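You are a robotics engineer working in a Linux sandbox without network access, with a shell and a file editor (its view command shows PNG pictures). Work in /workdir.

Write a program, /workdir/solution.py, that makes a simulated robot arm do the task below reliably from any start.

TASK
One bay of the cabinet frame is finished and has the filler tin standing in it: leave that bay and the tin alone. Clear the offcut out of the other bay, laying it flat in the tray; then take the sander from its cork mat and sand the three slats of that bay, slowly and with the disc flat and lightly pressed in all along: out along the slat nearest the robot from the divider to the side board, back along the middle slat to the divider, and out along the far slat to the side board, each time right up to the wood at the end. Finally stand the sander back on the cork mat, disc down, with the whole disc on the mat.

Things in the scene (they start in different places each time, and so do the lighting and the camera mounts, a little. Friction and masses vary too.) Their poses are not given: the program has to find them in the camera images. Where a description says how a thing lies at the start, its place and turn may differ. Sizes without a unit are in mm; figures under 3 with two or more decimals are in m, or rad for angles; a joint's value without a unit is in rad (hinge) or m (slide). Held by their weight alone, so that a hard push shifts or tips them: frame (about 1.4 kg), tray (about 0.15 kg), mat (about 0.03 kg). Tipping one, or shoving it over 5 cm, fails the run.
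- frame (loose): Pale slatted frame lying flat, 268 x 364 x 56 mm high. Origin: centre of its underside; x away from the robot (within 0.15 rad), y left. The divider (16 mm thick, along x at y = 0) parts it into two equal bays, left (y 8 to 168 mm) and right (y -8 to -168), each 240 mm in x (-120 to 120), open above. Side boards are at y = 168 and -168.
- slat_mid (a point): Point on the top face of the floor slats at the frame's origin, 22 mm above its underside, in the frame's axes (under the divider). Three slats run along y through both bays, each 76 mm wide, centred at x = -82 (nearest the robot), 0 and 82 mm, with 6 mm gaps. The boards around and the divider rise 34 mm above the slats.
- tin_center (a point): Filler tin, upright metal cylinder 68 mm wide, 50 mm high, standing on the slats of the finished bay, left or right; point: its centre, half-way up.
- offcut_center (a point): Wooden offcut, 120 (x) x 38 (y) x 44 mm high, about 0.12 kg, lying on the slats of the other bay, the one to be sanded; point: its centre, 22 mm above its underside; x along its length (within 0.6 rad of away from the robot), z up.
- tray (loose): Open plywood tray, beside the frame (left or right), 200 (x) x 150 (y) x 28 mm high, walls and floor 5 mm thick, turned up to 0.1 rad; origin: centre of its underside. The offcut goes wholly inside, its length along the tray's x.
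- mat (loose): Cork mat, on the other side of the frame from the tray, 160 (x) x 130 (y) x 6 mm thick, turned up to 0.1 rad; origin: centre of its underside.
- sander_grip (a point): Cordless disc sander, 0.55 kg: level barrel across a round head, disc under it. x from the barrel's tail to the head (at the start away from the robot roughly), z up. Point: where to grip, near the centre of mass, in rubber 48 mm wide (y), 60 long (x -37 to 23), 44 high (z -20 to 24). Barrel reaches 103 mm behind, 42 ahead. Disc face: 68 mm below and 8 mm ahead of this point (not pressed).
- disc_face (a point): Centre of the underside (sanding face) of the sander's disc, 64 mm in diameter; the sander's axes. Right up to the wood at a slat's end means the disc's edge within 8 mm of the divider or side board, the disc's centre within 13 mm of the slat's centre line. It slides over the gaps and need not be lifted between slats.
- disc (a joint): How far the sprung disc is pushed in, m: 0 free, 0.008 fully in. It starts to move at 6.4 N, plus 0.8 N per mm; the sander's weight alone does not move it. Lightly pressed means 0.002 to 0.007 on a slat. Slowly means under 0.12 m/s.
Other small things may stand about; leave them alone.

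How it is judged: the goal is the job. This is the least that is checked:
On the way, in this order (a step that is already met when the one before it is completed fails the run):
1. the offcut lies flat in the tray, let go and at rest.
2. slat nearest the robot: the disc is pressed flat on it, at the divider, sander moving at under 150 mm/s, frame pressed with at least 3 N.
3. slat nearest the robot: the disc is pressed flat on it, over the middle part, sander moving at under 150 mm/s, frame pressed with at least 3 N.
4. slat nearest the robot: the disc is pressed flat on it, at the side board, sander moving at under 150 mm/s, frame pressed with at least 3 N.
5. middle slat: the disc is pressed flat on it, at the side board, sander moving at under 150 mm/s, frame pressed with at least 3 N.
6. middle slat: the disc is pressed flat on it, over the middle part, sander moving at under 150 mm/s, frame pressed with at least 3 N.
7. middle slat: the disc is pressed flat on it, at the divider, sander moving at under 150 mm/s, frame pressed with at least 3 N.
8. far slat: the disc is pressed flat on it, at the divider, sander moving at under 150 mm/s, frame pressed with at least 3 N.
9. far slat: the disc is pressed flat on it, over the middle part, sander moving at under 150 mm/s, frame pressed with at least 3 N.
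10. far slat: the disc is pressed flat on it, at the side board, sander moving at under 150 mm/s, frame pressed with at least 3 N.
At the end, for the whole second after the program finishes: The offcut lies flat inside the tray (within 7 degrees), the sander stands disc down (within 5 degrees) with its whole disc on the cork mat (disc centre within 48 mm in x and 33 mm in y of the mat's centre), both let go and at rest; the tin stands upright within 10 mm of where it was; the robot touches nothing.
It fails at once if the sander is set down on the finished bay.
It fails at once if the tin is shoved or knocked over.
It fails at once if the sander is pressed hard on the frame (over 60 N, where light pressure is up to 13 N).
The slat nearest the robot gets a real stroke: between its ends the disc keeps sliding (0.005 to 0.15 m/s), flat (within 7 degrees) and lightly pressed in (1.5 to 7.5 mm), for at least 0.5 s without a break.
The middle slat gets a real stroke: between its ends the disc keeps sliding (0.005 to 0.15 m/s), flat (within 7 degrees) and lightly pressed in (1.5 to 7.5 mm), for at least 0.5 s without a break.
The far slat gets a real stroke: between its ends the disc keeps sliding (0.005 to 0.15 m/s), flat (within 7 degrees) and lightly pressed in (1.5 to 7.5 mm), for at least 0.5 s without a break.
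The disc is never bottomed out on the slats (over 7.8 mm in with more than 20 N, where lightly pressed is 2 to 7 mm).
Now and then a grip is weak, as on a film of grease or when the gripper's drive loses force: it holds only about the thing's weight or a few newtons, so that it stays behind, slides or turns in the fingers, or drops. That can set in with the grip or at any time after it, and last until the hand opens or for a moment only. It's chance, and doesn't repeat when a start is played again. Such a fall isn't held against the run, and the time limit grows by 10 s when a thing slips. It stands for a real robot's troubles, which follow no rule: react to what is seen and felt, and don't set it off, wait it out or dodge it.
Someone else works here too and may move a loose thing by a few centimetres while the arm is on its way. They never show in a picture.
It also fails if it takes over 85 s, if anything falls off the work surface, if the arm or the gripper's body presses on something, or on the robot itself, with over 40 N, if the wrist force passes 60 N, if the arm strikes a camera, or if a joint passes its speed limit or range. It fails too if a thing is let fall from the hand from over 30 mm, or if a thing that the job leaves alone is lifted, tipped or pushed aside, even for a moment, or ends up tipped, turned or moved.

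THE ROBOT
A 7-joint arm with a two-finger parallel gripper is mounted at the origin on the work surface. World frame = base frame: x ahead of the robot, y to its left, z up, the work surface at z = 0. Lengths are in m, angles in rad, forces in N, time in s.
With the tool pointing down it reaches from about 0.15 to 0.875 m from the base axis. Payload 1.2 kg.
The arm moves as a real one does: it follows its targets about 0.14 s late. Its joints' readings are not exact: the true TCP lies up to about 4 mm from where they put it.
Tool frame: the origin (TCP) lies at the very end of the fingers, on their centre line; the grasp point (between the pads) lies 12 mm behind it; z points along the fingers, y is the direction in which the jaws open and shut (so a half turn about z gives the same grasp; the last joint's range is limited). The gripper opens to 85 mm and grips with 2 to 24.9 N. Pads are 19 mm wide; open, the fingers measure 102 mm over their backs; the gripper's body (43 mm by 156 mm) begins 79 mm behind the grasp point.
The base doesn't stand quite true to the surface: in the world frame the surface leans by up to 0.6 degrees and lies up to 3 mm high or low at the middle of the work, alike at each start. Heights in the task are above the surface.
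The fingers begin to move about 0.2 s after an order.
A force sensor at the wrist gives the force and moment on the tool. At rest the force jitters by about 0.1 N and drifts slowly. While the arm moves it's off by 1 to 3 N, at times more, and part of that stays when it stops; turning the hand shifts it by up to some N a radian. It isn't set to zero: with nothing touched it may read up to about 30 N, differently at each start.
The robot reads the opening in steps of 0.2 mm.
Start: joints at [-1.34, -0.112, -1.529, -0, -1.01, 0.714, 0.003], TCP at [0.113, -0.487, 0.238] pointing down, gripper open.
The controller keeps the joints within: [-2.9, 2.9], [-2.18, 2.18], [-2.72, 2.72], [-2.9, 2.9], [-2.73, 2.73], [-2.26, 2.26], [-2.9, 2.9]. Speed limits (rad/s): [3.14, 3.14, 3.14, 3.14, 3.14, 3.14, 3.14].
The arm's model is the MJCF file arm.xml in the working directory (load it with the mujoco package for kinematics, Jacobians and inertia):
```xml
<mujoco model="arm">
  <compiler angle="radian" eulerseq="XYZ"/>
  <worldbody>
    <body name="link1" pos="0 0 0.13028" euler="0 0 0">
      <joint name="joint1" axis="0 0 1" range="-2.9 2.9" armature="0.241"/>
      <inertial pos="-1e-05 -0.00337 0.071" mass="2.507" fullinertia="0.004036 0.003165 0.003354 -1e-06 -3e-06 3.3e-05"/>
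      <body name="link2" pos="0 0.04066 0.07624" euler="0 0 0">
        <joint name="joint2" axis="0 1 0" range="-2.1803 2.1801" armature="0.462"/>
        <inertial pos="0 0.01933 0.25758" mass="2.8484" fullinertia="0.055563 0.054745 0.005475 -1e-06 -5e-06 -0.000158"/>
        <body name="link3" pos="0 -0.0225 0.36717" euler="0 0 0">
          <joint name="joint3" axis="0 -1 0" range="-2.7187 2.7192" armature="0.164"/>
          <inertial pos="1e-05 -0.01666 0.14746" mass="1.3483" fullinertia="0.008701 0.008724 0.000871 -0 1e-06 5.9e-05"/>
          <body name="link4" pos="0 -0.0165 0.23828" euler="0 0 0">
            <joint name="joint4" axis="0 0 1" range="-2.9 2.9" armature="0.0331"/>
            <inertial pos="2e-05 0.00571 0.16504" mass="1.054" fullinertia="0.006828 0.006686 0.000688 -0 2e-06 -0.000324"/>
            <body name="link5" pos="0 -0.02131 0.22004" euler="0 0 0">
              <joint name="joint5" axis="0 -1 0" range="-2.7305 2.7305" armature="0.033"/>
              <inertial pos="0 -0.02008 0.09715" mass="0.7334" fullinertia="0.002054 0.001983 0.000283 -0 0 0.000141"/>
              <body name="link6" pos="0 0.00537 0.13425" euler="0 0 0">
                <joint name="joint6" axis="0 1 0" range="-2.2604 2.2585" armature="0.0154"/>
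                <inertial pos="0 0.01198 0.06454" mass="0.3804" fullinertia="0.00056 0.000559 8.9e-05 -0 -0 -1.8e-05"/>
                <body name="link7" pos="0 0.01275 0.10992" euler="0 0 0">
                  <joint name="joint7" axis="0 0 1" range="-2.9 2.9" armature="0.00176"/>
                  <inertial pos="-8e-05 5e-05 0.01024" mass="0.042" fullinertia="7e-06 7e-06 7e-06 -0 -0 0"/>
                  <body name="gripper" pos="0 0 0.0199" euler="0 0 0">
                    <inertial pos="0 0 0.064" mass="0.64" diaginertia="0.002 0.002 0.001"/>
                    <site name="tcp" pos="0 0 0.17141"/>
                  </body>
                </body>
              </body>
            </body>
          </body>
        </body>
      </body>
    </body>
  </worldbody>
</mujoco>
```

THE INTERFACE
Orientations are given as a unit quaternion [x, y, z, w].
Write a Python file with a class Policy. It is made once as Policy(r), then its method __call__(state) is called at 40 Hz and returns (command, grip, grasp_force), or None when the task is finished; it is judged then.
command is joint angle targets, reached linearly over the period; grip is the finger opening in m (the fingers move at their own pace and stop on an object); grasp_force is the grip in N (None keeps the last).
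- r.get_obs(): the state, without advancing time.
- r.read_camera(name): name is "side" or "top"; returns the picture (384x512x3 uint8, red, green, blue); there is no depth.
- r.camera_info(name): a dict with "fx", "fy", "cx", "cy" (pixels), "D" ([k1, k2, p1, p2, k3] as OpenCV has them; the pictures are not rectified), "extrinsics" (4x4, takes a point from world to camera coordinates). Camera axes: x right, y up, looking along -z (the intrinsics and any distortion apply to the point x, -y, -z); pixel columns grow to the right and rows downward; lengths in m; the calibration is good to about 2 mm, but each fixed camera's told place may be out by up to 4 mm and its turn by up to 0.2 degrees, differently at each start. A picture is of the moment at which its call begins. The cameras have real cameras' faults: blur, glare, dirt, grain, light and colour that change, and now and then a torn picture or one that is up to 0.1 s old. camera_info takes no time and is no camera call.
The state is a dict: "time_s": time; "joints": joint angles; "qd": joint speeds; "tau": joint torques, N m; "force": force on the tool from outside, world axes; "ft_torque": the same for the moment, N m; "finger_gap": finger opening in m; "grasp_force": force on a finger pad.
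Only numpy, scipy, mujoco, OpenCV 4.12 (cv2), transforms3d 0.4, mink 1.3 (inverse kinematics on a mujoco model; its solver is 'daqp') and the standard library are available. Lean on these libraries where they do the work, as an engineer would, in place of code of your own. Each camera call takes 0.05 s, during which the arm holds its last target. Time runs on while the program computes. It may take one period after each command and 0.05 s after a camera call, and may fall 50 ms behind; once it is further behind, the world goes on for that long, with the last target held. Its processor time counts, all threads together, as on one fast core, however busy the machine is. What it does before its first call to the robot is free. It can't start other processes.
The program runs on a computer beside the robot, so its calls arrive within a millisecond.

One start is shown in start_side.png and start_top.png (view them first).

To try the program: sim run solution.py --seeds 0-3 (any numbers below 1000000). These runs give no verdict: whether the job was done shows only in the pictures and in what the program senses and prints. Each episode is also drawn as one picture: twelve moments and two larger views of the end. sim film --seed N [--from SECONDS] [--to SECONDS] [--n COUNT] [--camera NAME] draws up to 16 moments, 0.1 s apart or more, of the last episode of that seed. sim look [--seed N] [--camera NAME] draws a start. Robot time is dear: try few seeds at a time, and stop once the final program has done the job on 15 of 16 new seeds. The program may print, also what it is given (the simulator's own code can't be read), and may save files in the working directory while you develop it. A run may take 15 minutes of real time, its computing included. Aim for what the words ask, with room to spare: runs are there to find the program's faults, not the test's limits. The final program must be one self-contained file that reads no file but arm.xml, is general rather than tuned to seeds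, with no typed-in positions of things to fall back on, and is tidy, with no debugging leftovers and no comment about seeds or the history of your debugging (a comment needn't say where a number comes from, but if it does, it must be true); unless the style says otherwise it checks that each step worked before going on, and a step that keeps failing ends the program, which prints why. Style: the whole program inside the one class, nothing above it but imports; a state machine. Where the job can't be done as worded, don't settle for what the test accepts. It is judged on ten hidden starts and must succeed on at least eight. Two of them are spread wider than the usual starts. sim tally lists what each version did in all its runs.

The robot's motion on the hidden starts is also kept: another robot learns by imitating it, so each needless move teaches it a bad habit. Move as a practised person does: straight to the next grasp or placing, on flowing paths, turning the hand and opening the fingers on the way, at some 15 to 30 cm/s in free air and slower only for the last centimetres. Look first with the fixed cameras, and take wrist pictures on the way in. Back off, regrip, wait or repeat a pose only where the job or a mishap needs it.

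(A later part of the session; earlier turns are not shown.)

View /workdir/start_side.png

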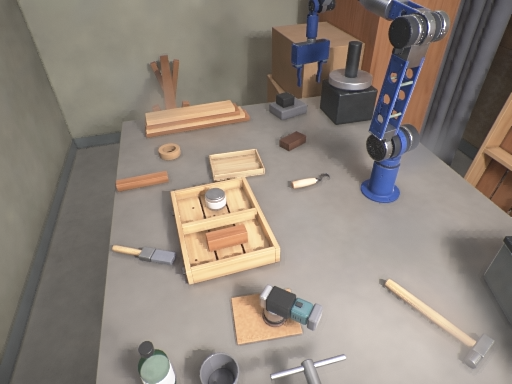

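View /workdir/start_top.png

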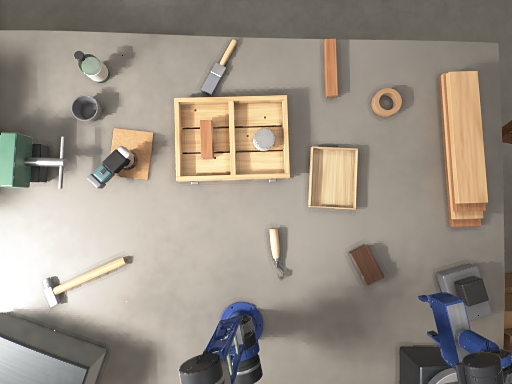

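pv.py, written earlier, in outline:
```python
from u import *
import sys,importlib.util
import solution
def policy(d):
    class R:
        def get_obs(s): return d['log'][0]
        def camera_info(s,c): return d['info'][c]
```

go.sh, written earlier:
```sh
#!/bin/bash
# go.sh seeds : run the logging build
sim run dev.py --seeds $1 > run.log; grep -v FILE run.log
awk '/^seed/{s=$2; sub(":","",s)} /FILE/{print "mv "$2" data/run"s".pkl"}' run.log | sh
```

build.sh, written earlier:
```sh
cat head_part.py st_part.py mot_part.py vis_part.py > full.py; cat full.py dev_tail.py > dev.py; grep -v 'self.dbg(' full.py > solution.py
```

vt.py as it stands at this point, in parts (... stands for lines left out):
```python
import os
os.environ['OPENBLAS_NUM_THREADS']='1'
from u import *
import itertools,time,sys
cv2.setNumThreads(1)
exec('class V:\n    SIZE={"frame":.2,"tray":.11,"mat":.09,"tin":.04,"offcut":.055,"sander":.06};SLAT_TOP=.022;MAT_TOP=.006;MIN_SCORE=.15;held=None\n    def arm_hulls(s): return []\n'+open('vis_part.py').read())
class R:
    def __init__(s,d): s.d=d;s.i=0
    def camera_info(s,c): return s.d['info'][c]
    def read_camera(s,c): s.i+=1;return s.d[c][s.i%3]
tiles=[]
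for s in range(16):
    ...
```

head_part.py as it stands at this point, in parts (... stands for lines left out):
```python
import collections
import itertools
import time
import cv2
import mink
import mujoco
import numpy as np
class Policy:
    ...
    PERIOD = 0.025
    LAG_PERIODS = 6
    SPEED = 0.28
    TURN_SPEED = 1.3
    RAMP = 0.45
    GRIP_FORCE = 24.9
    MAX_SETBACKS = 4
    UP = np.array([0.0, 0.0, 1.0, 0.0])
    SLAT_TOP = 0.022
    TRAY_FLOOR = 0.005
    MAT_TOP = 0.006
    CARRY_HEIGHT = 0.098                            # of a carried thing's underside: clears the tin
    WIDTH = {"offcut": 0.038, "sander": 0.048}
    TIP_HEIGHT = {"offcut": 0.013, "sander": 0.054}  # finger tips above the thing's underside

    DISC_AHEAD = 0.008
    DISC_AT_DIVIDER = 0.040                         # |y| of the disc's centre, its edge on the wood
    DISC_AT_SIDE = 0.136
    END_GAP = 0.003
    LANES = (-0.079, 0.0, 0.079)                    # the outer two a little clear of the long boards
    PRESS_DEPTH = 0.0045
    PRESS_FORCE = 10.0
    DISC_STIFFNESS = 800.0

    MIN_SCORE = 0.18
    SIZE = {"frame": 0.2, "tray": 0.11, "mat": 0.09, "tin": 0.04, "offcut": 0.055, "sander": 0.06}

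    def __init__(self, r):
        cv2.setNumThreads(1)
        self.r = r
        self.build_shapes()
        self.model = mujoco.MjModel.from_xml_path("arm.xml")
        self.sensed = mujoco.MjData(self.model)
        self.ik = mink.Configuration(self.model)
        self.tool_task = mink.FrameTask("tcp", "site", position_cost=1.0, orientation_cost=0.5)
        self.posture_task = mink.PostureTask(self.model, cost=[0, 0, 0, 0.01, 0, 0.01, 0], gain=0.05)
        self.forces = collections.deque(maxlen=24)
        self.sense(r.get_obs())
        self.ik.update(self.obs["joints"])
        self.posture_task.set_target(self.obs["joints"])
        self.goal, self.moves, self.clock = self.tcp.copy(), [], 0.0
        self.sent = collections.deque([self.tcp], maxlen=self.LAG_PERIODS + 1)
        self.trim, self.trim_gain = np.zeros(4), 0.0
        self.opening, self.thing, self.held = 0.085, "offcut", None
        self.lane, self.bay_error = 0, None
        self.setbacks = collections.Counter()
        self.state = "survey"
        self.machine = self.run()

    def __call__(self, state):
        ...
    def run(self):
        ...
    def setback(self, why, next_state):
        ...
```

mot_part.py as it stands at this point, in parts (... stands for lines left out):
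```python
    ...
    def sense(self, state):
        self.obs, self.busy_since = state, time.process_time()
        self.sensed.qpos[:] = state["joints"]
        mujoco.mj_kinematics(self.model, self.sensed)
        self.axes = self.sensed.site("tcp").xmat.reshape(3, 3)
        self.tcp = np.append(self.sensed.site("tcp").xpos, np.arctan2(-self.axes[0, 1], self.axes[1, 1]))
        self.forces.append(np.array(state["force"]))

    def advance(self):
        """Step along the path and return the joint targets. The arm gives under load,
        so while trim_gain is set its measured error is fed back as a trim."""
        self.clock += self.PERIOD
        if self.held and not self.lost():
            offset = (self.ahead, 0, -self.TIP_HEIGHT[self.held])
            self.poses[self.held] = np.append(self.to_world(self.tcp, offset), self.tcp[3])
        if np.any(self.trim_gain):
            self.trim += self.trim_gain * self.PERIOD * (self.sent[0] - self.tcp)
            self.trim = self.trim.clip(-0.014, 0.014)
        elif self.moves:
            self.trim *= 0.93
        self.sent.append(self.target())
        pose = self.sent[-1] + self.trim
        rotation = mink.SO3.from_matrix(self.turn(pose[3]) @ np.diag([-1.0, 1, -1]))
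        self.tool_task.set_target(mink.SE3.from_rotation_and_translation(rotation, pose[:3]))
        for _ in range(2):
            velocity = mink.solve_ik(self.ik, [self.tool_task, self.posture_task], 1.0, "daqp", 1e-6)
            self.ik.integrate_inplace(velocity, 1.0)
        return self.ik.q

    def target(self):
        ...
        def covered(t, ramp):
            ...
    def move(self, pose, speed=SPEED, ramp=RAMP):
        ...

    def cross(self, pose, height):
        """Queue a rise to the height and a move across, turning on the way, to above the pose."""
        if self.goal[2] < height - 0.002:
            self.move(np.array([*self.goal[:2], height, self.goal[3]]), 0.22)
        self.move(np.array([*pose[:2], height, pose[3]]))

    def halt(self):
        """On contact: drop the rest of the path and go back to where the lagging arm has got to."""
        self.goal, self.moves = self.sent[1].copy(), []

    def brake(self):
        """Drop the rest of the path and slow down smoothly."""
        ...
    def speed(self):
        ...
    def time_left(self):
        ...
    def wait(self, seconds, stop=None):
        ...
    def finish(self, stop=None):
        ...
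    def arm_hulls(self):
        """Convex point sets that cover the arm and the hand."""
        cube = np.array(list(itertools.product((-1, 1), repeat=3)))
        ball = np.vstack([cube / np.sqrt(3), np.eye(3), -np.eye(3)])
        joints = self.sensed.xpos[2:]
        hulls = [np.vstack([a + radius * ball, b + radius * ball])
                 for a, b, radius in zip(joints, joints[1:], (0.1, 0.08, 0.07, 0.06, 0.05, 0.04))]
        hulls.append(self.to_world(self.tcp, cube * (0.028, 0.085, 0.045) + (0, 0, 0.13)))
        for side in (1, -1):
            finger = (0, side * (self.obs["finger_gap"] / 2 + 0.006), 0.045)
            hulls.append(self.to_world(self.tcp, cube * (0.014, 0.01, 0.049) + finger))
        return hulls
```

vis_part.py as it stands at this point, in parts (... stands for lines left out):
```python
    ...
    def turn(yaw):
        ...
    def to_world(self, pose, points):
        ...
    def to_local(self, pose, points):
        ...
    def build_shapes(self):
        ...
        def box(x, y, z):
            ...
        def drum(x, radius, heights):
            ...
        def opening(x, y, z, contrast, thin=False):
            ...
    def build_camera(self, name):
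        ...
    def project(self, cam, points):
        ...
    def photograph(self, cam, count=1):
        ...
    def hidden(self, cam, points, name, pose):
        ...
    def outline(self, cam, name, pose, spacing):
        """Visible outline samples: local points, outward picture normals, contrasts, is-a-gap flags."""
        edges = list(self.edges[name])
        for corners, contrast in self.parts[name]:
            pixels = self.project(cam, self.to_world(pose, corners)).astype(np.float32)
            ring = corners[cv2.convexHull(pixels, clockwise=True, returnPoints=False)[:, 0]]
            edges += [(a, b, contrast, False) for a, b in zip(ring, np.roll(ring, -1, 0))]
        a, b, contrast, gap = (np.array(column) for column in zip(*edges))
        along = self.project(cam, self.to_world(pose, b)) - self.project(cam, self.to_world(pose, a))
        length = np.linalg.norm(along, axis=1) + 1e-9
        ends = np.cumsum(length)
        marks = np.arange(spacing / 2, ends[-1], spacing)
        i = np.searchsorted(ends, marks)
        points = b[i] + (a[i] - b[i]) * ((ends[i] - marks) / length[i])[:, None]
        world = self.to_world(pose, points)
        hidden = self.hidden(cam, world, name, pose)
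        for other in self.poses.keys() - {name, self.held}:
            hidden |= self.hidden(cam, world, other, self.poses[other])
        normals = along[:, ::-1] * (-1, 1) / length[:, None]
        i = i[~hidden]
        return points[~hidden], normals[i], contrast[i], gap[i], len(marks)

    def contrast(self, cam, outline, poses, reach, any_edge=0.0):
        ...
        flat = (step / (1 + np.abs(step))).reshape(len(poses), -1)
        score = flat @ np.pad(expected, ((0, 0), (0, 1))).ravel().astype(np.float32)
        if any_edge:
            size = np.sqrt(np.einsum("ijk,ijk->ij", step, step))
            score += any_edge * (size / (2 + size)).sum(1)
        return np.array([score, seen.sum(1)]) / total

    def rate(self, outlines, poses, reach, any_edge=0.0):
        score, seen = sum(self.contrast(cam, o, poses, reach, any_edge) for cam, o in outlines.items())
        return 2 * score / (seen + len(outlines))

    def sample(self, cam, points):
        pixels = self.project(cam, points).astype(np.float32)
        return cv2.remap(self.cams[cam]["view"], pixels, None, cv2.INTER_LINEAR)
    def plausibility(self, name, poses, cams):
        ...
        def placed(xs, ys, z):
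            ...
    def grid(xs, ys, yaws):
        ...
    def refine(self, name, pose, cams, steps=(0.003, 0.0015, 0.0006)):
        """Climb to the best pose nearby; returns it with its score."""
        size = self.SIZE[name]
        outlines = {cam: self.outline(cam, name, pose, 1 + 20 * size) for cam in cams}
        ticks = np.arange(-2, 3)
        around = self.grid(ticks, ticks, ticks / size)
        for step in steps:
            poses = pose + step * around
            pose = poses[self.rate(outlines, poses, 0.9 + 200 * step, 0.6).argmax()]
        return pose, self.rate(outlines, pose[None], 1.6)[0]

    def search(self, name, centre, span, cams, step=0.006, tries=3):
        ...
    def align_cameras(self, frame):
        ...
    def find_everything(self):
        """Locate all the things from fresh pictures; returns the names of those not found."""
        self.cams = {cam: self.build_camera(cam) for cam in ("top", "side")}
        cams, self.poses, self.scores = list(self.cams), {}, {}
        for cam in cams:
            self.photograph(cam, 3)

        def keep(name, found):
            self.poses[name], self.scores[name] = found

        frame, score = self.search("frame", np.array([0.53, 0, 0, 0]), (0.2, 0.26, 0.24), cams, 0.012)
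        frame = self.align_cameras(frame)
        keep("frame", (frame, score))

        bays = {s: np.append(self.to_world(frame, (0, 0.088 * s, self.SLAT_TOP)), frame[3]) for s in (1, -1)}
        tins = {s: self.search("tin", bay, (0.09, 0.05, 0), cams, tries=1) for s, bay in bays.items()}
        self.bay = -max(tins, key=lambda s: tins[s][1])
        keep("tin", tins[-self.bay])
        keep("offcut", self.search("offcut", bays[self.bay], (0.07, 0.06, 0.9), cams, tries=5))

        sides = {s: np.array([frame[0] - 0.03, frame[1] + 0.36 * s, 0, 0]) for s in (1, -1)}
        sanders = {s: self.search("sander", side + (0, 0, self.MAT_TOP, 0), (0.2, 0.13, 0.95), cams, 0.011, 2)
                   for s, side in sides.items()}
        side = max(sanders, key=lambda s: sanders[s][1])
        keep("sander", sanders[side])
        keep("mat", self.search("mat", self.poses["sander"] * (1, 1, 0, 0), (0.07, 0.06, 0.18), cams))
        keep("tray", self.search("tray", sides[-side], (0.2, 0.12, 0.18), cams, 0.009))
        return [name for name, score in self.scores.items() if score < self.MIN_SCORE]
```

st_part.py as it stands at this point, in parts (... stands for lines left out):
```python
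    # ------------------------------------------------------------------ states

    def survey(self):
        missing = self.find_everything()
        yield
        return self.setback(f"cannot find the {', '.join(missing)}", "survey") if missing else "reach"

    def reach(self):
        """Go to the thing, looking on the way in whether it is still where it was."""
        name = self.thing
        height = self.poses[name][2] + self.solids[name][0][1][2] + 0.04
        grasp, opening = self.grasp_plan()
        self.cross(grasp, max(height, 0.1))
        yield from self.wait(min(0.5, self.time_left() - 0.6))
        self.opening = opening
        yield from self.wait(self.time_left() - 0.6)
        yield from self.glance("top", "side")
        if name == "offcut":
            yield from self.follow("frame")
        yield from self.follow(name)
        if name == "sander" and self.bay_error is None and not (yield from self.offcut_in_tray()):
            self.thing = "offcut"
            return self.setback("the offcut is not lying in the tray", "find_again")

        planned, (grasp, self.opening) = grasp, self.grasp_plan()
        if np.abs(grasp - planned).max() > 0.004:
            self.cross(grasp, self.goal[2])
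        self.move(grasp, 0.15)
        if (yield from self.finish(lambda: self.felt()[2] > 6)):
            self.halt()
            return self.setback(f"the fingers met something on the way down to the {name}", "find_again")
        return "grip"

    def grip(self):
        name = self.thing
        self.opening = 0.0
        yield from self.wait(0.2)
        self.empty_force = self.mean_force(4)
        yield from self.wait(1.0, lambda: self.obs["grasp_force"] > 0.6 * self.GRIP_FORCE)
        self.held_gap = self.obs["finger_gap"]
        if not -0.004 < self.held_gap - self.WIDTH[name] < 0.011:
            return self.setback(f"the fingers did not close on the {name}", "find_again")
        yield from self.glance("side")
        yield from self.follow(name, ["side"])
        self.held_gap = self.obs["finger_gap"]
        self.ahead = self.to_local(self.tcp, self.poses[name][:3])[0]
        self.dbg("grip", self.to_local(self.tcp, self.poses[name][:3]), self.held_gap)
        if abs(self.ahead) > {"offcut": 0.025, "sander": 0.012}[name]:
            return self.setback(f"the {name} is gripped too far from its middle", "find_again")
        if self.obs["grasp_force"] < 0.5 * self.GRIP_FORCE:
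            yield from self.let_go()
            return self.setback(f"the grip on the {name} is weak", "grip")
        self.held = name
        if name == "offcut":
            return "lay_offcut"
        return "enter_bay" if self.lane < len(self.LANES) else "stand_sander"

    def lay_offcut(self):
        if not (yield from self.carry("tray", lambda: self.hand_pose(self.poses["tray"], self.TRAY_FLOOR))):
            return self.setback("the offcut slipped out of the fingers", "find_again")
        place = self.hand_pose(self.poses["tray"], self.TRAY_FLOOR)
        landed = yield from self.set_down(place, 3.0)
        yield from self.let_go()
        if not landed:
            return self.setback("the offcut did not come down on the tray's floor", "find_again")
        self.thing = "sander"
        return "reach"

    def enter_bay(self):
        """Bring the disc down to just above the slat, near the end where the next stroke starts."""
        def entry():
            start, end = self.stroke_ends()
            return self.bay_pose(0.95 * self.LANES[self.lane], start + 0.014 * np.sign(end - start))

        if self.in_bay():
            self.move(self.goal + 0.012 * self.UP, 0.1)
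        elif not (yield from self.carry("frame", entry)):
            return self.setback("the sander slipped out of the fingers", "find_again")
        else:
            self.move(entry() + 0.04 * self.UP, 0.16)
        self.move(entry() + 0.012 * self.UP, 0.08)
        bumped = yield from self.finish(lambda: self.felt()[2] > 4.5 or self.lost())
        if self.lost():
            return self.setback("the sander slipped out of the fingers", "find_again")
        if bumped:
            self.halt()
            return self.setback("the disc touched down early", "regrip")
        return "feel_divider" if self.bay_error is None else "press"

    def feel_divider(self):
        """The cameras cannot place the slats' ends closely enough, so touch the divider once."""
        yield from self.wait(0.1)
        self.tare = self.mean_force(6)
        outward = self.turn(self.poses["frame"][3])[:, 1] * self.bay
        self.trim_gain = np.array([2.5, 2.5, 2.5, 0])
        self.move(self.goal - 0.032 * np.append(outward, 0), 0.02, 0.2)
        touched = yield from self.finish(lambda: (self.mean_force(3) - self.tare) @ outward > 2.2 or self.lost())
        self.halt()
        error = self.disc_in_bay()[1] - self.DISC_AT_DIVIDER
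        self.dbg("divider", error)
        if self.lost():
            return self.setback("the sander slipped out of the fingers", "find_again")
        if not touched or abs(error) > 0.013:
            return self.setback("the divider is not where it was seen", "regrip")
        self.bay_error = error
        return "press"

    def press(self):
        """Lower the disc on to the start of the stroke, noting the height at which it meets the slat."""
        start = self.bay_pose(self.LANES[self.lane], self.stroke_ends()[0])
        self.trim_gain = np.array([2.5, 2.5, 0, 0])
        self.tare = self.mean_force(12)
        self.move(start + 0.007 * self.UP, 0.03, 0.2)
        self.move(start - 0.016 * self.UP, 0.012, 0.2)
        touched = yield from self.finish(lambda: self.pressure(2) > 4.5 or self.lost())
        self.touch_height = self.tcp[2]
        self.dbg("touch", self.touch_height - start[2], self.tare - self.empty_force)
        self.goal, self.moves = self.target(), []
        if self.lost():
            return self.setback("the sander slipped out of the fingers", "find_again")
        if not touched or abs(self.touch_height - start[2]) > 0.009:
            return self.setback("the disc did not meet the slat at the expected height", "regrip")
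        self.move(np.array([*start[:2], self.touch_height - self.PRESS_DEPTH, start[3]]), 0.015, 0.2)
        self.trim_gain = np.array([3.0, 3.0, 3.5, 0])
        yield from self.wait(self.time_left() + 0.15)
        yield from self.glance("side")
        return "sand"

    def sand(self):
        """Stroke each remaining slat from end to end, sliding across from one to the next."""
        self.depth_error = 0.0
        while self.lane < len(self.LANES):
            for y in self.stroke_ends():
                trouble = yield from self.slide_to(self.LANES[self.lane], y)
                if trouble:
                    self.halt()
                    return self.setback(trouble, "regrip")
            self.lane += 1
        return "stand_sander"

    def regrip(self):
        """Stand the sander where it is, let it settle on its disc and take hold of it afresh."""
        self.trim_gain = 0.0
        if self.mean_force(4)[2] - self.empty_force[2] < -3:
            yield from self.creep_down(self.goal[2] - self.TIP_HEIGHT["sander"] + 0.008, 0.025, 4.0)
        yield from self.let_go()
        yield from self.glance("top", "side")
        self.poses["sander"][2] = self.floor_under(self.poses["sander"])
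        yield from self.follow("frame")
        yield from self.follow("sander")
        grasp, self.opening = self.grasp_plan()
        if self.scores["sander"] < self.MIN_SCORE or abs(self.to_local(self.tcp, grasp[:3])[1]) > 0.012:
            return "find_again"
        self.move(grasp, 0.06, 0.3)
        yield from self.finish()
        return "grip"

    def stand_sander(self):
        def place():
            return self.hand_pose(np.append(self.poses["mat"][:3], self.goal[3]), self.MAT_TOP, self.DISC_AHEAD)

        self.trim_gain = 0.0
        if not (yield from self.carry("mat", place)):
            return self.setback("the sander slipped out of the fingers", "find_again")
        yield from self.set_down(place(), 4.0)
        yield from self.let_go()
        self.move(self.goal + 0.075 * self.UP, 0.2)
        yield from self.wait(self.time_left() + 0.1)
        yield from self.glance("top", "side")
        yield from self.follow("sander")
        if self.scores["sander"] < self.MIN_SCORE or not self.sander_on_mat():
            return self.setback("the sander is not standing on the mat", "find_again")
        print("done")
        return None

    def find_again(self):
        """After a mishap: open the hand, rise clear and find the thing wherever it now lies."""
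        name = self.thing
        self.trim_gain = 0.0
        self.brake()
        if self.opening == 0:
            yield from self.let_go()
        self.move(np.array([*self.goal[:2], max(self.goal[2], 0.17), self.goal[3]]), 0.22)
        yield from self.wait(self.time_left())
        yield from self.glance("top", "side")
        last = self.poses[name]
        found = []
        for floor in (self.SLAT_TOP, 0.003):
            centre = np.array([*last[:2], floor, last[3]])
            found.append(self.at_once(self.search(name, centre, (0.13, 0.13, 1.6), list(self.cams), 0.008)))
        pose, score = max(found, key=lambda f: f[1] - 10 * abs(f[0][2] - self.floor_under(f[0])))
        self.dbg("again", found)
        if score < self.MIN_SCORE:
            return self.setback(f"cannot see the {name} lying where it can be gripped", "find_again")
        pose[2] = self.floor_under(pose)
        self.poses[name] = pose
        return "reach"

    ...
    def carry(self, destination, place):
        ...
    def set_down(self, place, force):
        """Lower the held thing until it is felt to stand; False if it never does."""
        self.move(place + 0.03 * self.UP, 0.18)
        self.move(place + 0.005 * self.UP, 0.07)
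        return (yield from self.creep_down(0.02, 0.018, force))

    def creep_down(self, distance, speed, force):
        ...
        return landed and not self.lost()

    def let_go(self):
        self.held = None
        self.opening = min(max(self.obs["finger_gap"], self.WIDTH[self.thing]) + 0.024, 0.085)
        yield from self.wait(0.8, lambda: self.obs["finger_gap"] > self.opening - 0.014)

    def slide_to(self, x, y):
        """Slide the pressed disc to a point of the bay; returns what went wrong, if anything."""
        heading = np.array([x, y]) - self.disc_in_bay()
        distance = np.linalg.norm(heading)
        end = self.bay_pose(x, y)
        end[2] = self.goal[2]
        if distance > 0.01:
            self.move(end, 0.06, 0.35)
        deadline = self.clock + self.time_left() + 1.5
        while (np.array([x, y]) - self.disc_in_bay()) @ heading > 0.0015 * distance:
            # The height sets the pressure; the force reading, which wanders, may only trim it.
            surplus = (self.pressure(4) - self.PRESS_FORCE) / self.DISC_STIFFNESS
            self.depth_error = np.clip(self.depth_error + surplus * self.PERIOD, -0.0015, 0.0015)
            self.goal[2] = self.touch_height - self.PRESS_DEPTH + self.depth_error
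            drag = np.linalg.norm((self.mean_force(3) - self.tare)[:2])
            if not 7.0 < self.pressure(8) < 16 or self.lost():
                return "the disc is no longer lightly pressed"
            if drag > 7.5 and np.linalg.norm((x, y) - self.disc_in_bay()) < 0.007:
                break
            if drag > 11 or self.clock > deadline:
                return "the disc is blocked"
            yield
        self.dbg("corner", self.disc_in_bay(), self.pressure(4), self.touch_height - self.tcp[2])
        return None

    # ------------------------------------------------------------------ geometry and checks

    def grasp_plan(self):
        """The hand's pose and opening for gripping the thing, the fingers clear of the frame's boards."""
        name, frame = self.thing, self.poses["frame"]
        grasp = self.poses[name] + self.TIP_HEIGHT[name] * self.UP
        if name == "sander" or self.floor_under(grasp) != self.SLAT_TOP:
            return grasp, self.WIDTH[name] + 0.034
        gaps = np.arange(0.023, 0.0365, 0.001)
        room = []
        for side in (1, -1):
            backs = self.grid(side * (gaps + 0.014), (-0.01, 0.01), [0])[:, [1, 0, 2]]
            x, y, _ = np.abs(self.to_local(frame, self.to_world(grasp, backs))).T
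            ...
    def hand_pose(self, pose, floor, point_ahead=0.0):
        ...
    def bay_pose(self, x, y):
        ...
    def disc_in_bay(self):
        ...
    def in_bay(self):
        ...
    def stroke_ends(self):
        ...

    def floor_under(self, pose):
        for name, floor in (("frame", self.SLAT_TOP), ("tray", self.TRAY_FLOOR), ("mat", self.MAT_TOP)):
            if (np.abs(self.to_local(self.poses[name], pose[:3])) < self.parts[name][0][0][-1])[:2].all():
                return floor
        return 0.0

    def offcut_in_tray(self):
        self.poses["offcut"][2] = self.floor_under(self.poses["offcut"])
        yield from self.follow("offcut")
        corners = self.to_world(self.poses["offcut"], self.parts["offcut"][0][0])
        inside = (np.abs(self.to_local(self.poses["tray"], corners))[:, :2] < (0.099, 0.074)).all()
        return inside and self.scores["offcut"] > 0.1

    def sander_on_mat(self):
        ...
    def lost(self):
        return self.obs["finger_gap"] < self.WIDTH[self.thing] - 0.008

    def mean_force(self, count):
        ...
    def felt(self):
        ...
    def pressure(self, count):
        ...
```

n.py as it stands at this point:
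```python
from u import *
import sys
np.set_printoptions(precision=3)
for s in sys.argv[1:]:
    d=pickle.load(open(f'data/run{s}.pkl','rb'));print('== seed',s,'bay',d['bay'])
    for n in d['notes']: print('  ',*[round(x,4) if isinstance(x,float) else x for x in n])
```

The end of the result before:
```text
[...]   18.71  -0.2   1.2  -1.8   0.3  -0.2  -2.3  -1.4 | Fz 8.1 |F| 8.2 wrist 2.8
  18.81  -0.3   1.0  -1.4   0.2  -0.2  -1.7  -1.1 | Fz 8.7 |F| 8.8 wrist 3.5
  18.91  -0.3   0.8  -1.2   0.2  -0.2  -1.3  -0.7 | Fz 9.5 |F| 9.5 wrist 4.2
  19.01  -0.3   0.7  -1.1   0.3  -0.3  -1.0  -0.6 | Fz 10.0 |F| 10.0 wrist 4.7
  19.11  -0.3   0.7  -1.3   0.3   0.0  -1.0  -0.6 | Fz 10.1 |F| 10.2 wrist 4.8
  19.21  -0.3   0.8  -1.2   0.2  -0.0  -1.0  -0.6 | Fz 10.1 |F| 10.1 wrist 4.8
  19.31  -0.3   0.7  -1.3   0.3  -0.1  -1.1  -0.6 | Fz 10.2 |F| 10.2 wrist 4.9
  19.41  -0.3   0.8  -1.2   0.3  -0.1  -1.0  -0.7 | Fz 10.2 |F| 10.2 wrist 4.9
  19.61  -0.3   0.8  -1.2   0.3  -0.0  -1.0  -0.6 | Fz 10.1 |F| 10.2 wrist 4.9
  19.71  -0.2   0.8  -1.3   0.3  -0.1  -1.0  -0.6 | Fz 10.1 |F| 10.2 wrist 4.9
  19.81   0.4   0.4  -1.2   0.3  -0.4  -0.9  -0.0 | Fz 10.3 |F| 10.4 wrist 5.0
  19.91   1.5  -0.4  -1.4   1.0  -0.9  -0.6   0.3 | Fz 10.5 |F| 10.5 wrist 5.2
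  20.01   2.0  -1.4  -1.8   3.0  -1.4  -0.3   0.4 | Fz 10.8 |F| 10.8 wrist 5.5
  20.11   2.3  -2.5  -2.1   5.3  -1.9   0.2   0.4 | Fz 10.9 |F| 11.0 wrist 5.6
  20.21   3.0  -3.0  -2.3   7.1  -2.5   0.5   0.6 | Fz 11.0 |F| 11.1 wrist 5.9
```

```bash
cd /workdir; cat > ed.py <<'E'
def sub(f,*pairs):
    s=open(f).read()
    for a,b in zip(pairs[::2],pairs[1::2]):
        assert a in s,(f,a); s=s.replace(a,b)
    open(f,'w').write(s)
def fn(f,name,new):
    import re
    s=open(f).read();a=s.index('    def %s('%name);m=re.search(r'\n    (def |@|# ---)',s[a+5:]);b=a+5+m.start()+1 if m else len(s)
    open(f,'w').write(s[:a]+(new.strip('\n')+'\n\n' if new else '')+s[b:])
E
python - <<'E'
from ed import *
H,S,M,V='head_part.py','st_part.py','mot_part.py','vis_part.py'
sub(H,'self.trim, self.trim_gain = np.zeros(4), 0.0','self.trim = np.zeros(4)','PRESS_DEPTH = 0.0045\n    PRESS_FORCE = 10.0','PRESS_DEPTH = 0.0043\n    DISC_PRELOAD = 6.4',
 '        self.forces = collections.deque(maxlen=24)\n','        self.forces, self.moments, self.track = (collections.deque(maxlen=24) for _ in range(3))\n',
 '    MIN_SCORE = 0.18\n','    MIN_SCORE = {"frame": 0.17, "tray": 0.17, "mat": 0.28, "tin": 0.3, "offcut": 0.25, "sander": 0.3}\n')
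sub(M,'''so while trim_gain is set its measured error is fed back as a trim.''','''so while sanding half of its measured give is added to the command.''',
'''        if np.any(self.trim_gain):
            self.trim += self.trim_gain * self.PERIOD * (self.sent[0] - self.tcp)
            self.trim = self.trim.clip(-0.014, 0.014)
        elif self.moves:
            self.trim *= 0.93
        self.sent.append(self.target())
        pose = self.sent[-1] + self.trim
''','''        give = (self.sent[0] + self.sent[1]) / 2 - self.tcp if self.state == "sand" else 0
        self.trim += 0.25 * (0.5 * give - self.trim)
        pose = self.target() + self.trim
        self.sent.append(pose)
''','''        self.forces.append(np.array(state["force"]))
''','''        self.forces.append(np.array(state["force"]))
        self.moments.append(np.array(state["ft_torque"]))
        self.track.append(self.tcp)
''','''    def halt(self):''','''    def steer(self, pose):
        """Bend the move under way so that it ends above this pose instead."""
        delta = (pose - self.goal) * (1, 1, 0, 1)
        duration = max(self.time_left() - self.RAMP, np.linalg.norm(delta[:2]) / 0.15, 0.15)
        self.moves.append((self.clock, duration, self.RAMP, delta))
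        self.goal = self.goal + delta

    def stop(self):
        self.goal, self.moves = self.target(), []

    def halt(self):''','self.sent[1].copy(), []','self.sent[1] - self.trim, []')
sub(V,'''    def rate(self, outlines, poses, reach, any_edge=0.0):
''','''    def rate(self, outlines, poses, reach, any_edge=0.0, doubt=1.0):
        """Score over the cameras; doubt marks down poses of which little is in view."""
''','return 2 * score / (seen + len(outlines))','return (1 + doubt) * score / (seen + doubt * len(outlines))',
'self.rate(outlines, pose[None], 1.6)[0]','self.rate(outlines, pose[None], 1.6, doubt=0.15)[0]','score < self.MIN_SCORE]','score < self.MIN_SCORE[name]]',
'best[1] > self.MIN_SCORE and merit(best) > merit(here) + 0.07','best[1] > max(self.MIN_SCORE[name], 1.15 * here[1]) and merit(best) > merit(here) + 0.08',
'self.poses.keys() - {name, self.held}','self.poses.keys() - {name}')
sub(M,'''        hulls.append(self.to_world(self.tcp, cube * (0.028''','''        wrist = self.sensed.body("link5")
        motor = wrist.xpos - 0.06 * wrist.xmat[1::3]
        hulls.append(np.vstack([wrist.xpos + 0.055 * ball, motor + 0.055 * ball]))
        hulls.append(self.to_world(self.tcp, cube * (0.028''')
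fn(S,'reach','''
    def reach(self):
        name = self.thing
        height = max(self.poses[name][2] + self.solids[name][0][1][2] + 0.05, 0.11)
        self.opening = self.grasp_plan()[1]
        yield from self.approach(name, lambda: self.grasp_plan()[0], height, 0.0)
        self.opening = self.grasp_plan()[1]
        if (yield from self.finish(lambda: self.felt()[2] > 6)):
            self.halt()
            return self.setback(f"the fingers met something on the way down to the {name}", "find_again")
        if name == "sander" and not self.offcut_cleared:
            self.offcut_cleared = yield from self.offcut_in_tray()
            if not self.offcut_cleared:
                self.thing = "offcut"
                return self.setback("the offcut is not lying in the tray", "find_again")
        return "grip"
''')
sub(H,'self.lane, self.bay_error = 0, None','self.offcut_cleared, self.lane, self.bay_error = False, 0, None')
fn(S,'carry','''
    def approach(self, name, plan, height, clearance):
        """Arc over at the height and start down to the clearance above plan(), which depends on where
        the named thing is. Looks twice on the way in whether someone has moved it."""
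        self.cross(plan(), height)
        if (yield from self.wait(self.time_left() - 0.95, self.lost)):
            return
        yield from self.glance("top", "side")
        if name == "offcut":
            yield from self.follow("frame")
        if (yield from self.follow(name)):
            self.steer(plan())
        overhead = self.time_left() - 0.3
        self.move(plan() + clearance * self.UP, 0.15)
        if (yield from self.wait(overhead, self.lost)):
            return
        yield from self.glance("side")
        if (yield from self.follow(name, ["side"])):
            self.stop()
            yield from self.glance("top", "side")
            yield from self.follow(name)
            self.cross(plan(), self.goal[2])
            yield from self.wait(self.time_left() - 0.25)
            self.move(plan() + clearance * self.UP, 0.15)

    def carry(self, name, plan):
        return self.approach(name, plan, self.CARRY_HEIGHT + self.TIP_HEIGHT[self.held], 0.035)
''')
fn(S,'lay_offcut','''
    def lay_offcut(self):
        def place():
            return self.hand_pose(self.poses["tray"], self.TRAY_FLOOR)

        yield from self.carry("tray", place)
        if self.lost():
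            return self.setback("the offcut slipped out of the fingers", "find_again")
        landed = yield from self.set_down(place(), 2.5)
        yield from self.let_go()
        if not landed:
            return self.setback("the offcut did not come down on the tray's floor", "find_again")
        self.thing = "sander"
        return "reach"
''')
fn(S,'feel_divider','''
    def feel_divider(self):
        """The cameras cannot place the slats' ends closely enough, so touch the divider once.
        The frame slides at a few newtons; the wrist's moment shows a far lighter touch than its force."""
        along, outward = self.turn(self.poses["frame"][3]).T[:2] * self.bay
        speed, under_way = 0.015, self.clock + 0.45

        def touching():
            moments = np.array(self.moments) @ along
            push = moments[-2:].min() - np.median(moments[:16])
            stalled = (self.track[-3] - self.tcp)[:3] @ outward < 0.9 * speed * self.PERIOD
            return self.lost() or push > 0.35 or (push > 0.07 and stalled and self.clock > under_way)

        self.move(self.goal - 0.032 * np.append(outward, 0), speed, 0.2)
        touched = yield from self.finish(touching)
        self.goal, self.moves = np.append(self.tcp[:2] + 0.001 * outward[:2], self.goal[2:]), []
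        error = self.disc_in_bay()[1] - self.DISC_AT_DIVIDER
        self.dbg("divider", error)
        if self.lost():
            return self.setback("the sander slipped out of the fingers", "find_again")
        if not touched or abs(error) > 0.013:
            return self.setback("the divider is not where it was seen", "regrip")
        self.bay_error = error
        return "press"
''')
fn(S,'slide_to','''
    def slide_to(self, x, y):
        """Slide the pressed disc to a point of the bay; returns what went wrong, if anything."""
        point = np.array([x, y])
        heading = point - self.disc_in_bay()
        if np.linalg.norm(heading) < 0.01:
            return None
        heading /= np.linalg.norm(heading)
        end = self.bay_pose(x, y)
        travel = (end - self.goal) * (1, 1, 0, 0)
        onward = travel / np.linalg.norm(travel)
        self.move(self.goal + travel, self.SANDING_SPEED)
        deadline = self.clock + self.time_left() + 1.0
        while (remaining := (point - self.disc_in_bay()) @ heading) > 0.0015:
            # The height sets the pressure; the force reading, which wanders, may only trim it.
            felt_height = self.track[-2][2] + (self.pressure(3) - self.DISC_PRELOAD) / self.DISC_STIFFNESS
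            self.slat_height += 0.02 * (felt_height - self.slat_height)
            self.slat_height = np.clip(self.slat_height, self.touch_height - 0.002, self.touch_height + 0.002)
            self.goal[2] = self.slat_height - self.PRESS_DEPTH
            if not self.moves:
                self.goal += 0.012 * self.PERIOD * onward
            drag = np.linalg.norm((self.mean_force(3) - self.tare)[:2])
            if not 7.0 < self.pressure(8) < 16 or self.lost():
                return "the disc is no longer lightly pressed"
            if drag > 6 and remaining < 0.005:
                break
            if drag > 10 or self.clock > deadline:
                return "the disc is blocked"
            yield
        self.dbg("corner", self.disc_in_bay(), self.pressure(4), self.touch_height - self.tcp[2], self.slat_height - self.touch_height)
        self.move(np.array([*end[:2], *self.goal[2:]]), ramp=0.2)
        return None
''')
sub(S,'''        elif not (yield from self.carry("frame", entry)):
            return self.setback("the sander slipped out of the fingers", "find_again")
        else:
            self.move(entry() + 0.04 * self.UP, 0.16)
''','''        else:
            yield from self.carry("frame", entry)
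''','        self.trim_gain = np.array([2.5, 2.5, 0, 0])\n','','        self.trim_gain = np.array([3.0, 3.0, 3.5, 0])\n','','        self.trim_gain = 0.0\n','',
'        self.goal, self.moves = self.target(), []\n','        self.stop()\n','self.depth_error = 0.0','self.slat_height = self.touch_height',
'''        if not (yield from self.carry("mat", place)):
''','''        yield from self.carry("mat", place)
        if self.lost():
''','        self.move(place + 0.03 * self.UP, 0.18)\n','',
'self.scores["sander"] < self.MIN_SCORE','self.scores["sander"] < self.MIN_SCORE["sander"]','if score < self.MIN_SCORE:','if score < self.MIN_SCORE[name]:',
'return self.obs["finger_gap"] < self.WIDTH[self.thing] - 0.008','return bool(self.held) and self.obs["finger_gap"] < self.WIDTH[self.held] - 0.008',
'self.tare = self.mean_force(12)','self.tare = np.median(self.forces, axis=0)','self.wait(self.time_left() + 0.15)','self.finish()',
'''    def offcut_in_tray(self):
''','''    def offcut_in_tray(self):
        yield from self.follow("tray")
''','start + 0.014 * np.sign','start + 0.012 * np.sign')
sub(H,'    PRESS_DEPTH','    SANDING_SPEED = 0.055\n    PRESS_DEPTH')
E
cat > q.py <<'E'
# per-run quality summary
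from pv import *
np.set_printoptions(precision=1)
for s in sys.argv[1:]:
    d=pickle.load(open(f'data/run{s}.pkl','rb'));v=policy(d);L=d['log'];A=lambda k:np.array([l[k] for l in L]);t=A('time_s')
    I=np.array([l['state']=='sand' for l in L])
    if not I.any(): print(s,'no sanding');continue
    F=(A('force')-A('tare'))[I];f=np.convolve(F[:,2],np.ones(5)/5,'valid');sp=np.linalg.norm(np.gradient(A('tcp')[:,:3],t,axis=0),axis=1)[I]
    r={}
    for c in('top','side'):
        ps=[p for p in d['pics'] if p[1]==c];P0=d['pics'][6][4];fit=[]
        for obs,_,im,st,poses in(ps[0],ps[-1]):
            v.sense(obs);v.r.im=im;v.poses=poses or P0;v.photograph(c);fit.append(np.r_[v.refine('frame',v.poses['frame'],[c])[0][[0,1,3]],v.refine('tin',P0['tin'],[c])[0][:2]])
        r[c]=(fit[1]-fit[0])*1e3
    print(s,'F %.1f..%.1f drag %.1f speed %.3f'%(f.min(),f.max(),np.linalg.norm(F[:,:2],axis=1).max(),sp.max()),'frame,tin shift',r['top'],r['side'],*['%s %.1f'%(n[1],n[2]*1e3) for n in d['notes'] if n[1] in('divider','touch')],'slat',np.array([n[5] for n in d['notes'] if n[1]=='corner'])*1e3)
E
sh build.sh; ./go.sh 6-9; python n.py 6 7 8 9 | grep -v corner; python q.py 6 7 8 9; python pl.py 6 15 33; python pv.py 9
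```

View /workdir/pics/p6.png

```text
seed 6: ran (36.63 s, 0.62 s of it while the program computed)
  peaks (forces smoothed over 0.04 s; joint_speed as a share of its limit): {'wrist_N': 7.28, 'joint_speed': 0.26}
  printed:
    done
seed 7: ran (36.0 s, 0.5 s of it while the program computed)
  peaks (forces smoothed over 0.04 s; joint_speed as a share of its limit): {'wrist_N': 7.81, 'joint_speed': 0.27}
  printed:
    done
seed 8: ran (37.19 s, 0.49 s of it while the program computed)
  peaks (forces smoothed over 0.04 s; joint_speed as a share of its limit): {'wrist_N': 7.47, 'joint_speed': 0.35}; upsets: ['tray was moved 16 mm at 5.6 s']
  printed:
    done
seed 9: ran (35.83 s, 0.53 s of it while the program computed)
  peaks (forces smoothed over 0.04 s; joint_speed as a share of its limit): {'wrist_N': 6.9, 'joint_speed': 0.29}; upsets: ['tray was moved 22 mm at 2.0 s']
  printed:
    done
seed 6 drawn, picture: /workdir/pics/film_26_6.png
seed 7 drawn, picture: /workdir/pics/film_26_7.png
seed 8 drawn, picture: /workdir/pics/film_26_8.png
seed 9 drawn, picture: /workdir/pics/film_26_9.png
4 run
== seed 6 bay 1
   2.94 follow frame False [0.    0.001 0.    0.   ] [0.517 0.517 0.517 0.517]
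   2.97 follow offcut False [0. 0. 0. 0.] [0.617 0.617 1.011 1.011]
   3.47 follow offcut False [ 0.     0.     0.    -0.005] [0.622 0.624 0.985 0.986]
   4.84 follow offcut False [0.011 0.023 0.    0.185] [0.595 0.459 0.681 0.622]
   4.84 grip [-0.     0.001 -0.013] 0.0379
   5.79 follow tray False [0. 0. 0. 0.] [0.484 0.484 0.484 0.484]
   6.34 follow tray False [0.001 0.001 0.    0.   ] [0.438 0.455 0.438 0.455]
   7.64 landed True [ 0.465  0.404  0.017 -0.035]
   10.74 follow sander False [-0.002 -0.002  0.    -0.055] [0.579 0.572 0.579 0.572]
   11.29 follow sander False [-0.001 -0.001  0.     0.047] [0.586 0.583 0.586 0.583]
   12.09 follow tray False [0. 0. 0. 0.] [0.525 0.525 0.525 0.525]
   12.12 follow offcut False [ 0.002 -0.004  0.     0.   ] [0.718 0.716 0.877 0.874]
   12.74 follow sander False [-0.003  0.003  0.     0.163] [0.595 0.588 0.595 0.588]
   12.74 grip [ 0.    -0.002 -0.054] 0.0483
   14.32 follow frame False [0.    0.001 0.    0.   ] [0.506 0.506 0.506 0.506]
   14.84 follow frame False [-0.001  0.001  0.    -0.003] [0.472 0.472 0.472 0.472]
   16.64 divider 0.0033
   17.97 touch -0.0014 [-0.029  0.143 -4.966]
   31.8 follow mat False [ 0.    -0.001  0.    -0.01 ] [0.513 0.518 0.513 0.518]
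   32.35 follow mat False [-0.002 -0.003  0.    -0.007] [0.732 0.736 0.732 0.736]
   33.72 landed True [ 0.425 -0.284  0.06  -0.033]
   35.27 follow sander False [-0.004 -0.006  0.    -0.077] [0.524 0.517 0.524 0.517]
== seed 7 bay 1
   2.87 follow frame False [0. 0. 0. 0.] [0.502 0.502 0.502 0.502]
   2.89 follow offcut False [-0.001  0.     0.     0.016] [0.586 0.584 0.902 0.9  ]
   3.39 follow offcut False [-0.001 -0.002  0.    -0.041] [0.709 0.71  1.105 1.106]
   4.77 follow offcut False [-0.002 -0.004  0.     0.03 ] [0.621 0.602 0.757 0.741]
   4.77 grip [-0.001  0.001 -0.013] 0.0379
   6.42 follow tray False [ 0.     0.001  0.    -0.008] [0.425 0.434 0.425 0.434]
   6.97 follow tray False [-0.003 -0.003  0.    -0.005] [0.436 0.438 0.436 0.438]
   8.12 landed True [ 0.413 -0.325  0.02   0.063]
   11.14 follow sander False [0. 0. 0. 0.] [0.637 0.637 0.637 0.637]
   11.69 follow sander False [-0.001  0.     0.     0.05 ] [0.527 0.502 0.527 0.502]
   12.47 follow tray False [-0.001 -0.001  0.    -0.005] [0.535 0.539 0.535 0.539]
   12.49 follow offcut False [-0.002 -0.002  0.    -0.011] [0.665 0.664 0.809 0.808]
   13.12 follow sander False [ 0.038 -0.035  0.     0.575] [0.307 0.276 0.307 0.276]
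   13.12 grip [-0.    -0.001 -0.054] 0.0478
   14.19 follow frame False [0.    0.    0.    0.002] [0.481 0.482 0.481 0.482]
   14.72 follow frame False [ 0.    -0.001  0.     0.007] [0.423 0.425 0.423 0.425]
   16.62 divider 0.0019
   17.72 touch 0.0014 [ 0.134 -0.137 -4.816]
   31.24 follow mat False [0. 0. 0. 0.] [0.602 0.602 0.602 0.602]
   31.79 follow mat False [0. 0. 0. 0.] [0.695 0.695 0.695 0.695]
   33.1 landed True [ 0.353  0.353  0.06  -0.066]
   34.65 follow sander False [ 0.001 -0.006  0.     0.02 ] [0.472 0.481 0.472 0.481]
== seed 8 bay 1
   2.75 follow frame False [0. 0. 0. 0.] [0.505 0.505 0.505 0.505]
   2.77 follow offcut False [ 0.     0.     0.    -0.016] [0.523 0.522 0.868 0.869]
   3.27 follow offcut False [-0.001  0.002  0.     0.027] [0.585 0.586 0.982 0.983]
   4.65 follow offcut False [ 0.01   0.035  0.    -0.478] [0.491 0.38  0.576 0.498]
   4.65 grip [ 0.001  0.    -0.013] 0.0379
   5.5 follow tray False [ 0.     0.     0.    -0.005] [0.492 0.493 0.492 0.493]
   6.05 follow tray True [0.009 0.014 0.    0.   ] [0.002 0.523 0.002 0.523]
   6.25 follow tray False [ 0.    -0.001  0.     0.005] [0.427 0.426 0.427 0.426]
   8.03 landed True [ 0.513  0.29   0.017 -0.027]
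   11.07 follow sander False [ 0.     0.001  0.    -0.072] [0.433 0.421 0.433 0.421]
   11.62 follow sander False [ 0.001 -0.005  0.     0.105] [0.573 0.581 0.573 0.581]
   12.4 follow tray False [ 0.    -0.002  0.     0.   ] [0.54  0.549 0.54  0.549]
   12.43 follow offcut False [ 0.003 -0.004  0.     0.022] [0.66  0.658 1.033 1.031]
   13.05 follow sander False [ 0.001 -0.005  0.     0.03 ] [0.566 0.553 0.566 0.553]
   13.05 grip [-0.    -0.003 -0.054] 0.0478
   14.62 follow frame False [0. 0. 0. 0.] [0.523 0.524 0.523 0.524]
   15.15 follow frame False [ 0.     0.     0.    -0.003] [0.442 0.451 0.442 0.451]
   17.0 divider 0.0028
   18.35 touch -0.0015 [-0.044  0.294 -4.694]
   32.38 follow mat False [ 0.    -0.002  0.     0.027] [0.471 0.456 0.471 0.456]
   32.98 follow mat False [-0.001 -0.005  0.    -0.007] [0.752 0.752 0.752 0.752]
   34.3 landed True [ 0.419 -0.393  0.06   0.067]
   35.83 follow sander False [ 0.001 -0.009  0.    -0.107] [0.57  0.569 0.57  0.569]
== seed 9 bay -1
   2.52 follow frame False [ 0.    -0.001  0.     0.003] [0.436 0.437 0.436 0.437]
   2.54 follow offcut False [0.001 0.001 0.    0.   ] [0.498 0.495 0.7   0.691]
   3.04 follow offcut False [-0.002  0.007  0.     0.06 ] [0.535 0.538 0.891 0.9  ]
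   4.39 follow offcut False [ 0.     0.003  0.    -0.016] [0.498 0.499 0.628 0.622]
   4.39 grip [-0.     0.001 -0.013] 0.0379
   5.42 follow tray True [-0.019 -0.013  0.    -0.001] [0.073 0.434 0.073 0.434]
   5.97 follow tray False [0.001 0.004 0.    0.017] [0.402 0.423 0.402 0.423]
   7.12 landed True [ 0.393 -0.287  0.02   0.013]
   10.14 follow sander False [-0.001  0.     0.     0.01 ] [0.646 0.644 0.646 0.644]
   10.69 follow sander False [-0.002 -0.003  0.    -0.007] [0.638 0.639 0.638 0.639]
   11.49 follow tray False [-0.001  0.002  0.     0.011] [0.418 0.423 0.418 0.423]
   11.52 follow offcut False [0.001 0.004 0.    0.016] [0.753 0.754 0.921 0.928]
   12.14 follow sander False [-0.001 -0.006  0.    -0.022] [0.483 0.486 0.483 0.486]
   12.14 grip [-0.002  0.    -0.054] 0.0478
   13.72 follow frame False [ 0.    -0.001  0.     0.003] [0.426 0.426 0.426 0.426]
   14.24 follow frame False [0.    0.    0.    0.004] [0.419 0.419 0.419 0.419]
   16.09 divider 0.0028
   17.19 touch 0.0019 [ 0.119  0.158 -4.759]
   31.01 follow mat False [-0.001 -0.001  0.     0.   ] [0.673 0.677 0.673 0.677]
   31.62 follow mat False [-0.001 -0.002  0.     0.01 ] [0.774 0.78  0.774 0.78 ]
   32.92 landed True [0.41  0.388 0.06  0.066]
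   34.48 follow sander False [-0.    -0.003  0.     0.003] [0.458 0.466 0.458 0.466]
6 F 9.0..11.6 drag 4.1 speed 0.097 frame,tin shift [ 0.  -0.6  0.   0.6 -0.6] [ 0.6 -0.3  3.  -1.5 -1.8] divider 3.3 touch -1.4 slat [ 0.3 -0.2  0.   0.2 -0.2]
7 F 8.9..12.0 drag 4.3 speed 0.080 frame,tin shift [ 0.  -0.6  0.   0.   0. ] [ 0.  -0.6  1.5  0.  -1.8] divider 1.9 touch 1.4 slat [0.1 0.  0.2 0.4 0.2]
8 F 9.1..11.4 drag 3.6 speed 0.066 frame,tin shift [0. 0. 0. 0. 0.] [ 0.  -0.6  0.  -0.6  0.3] divider 2.8 touch -1.5 slat [ 0.4 -0.2 -0.1 -0.1  0.1]
9 F 9.5..11.5 drag 4.0 speed 0.068 frame,tin shift [-0.6  0.   3.   0.   0. ] [ 0.   0.   0.  -0.6  0. ] divider 2.8 touch 1.9 slat [0.7 0.6 0.3 0.1 0.3]
```

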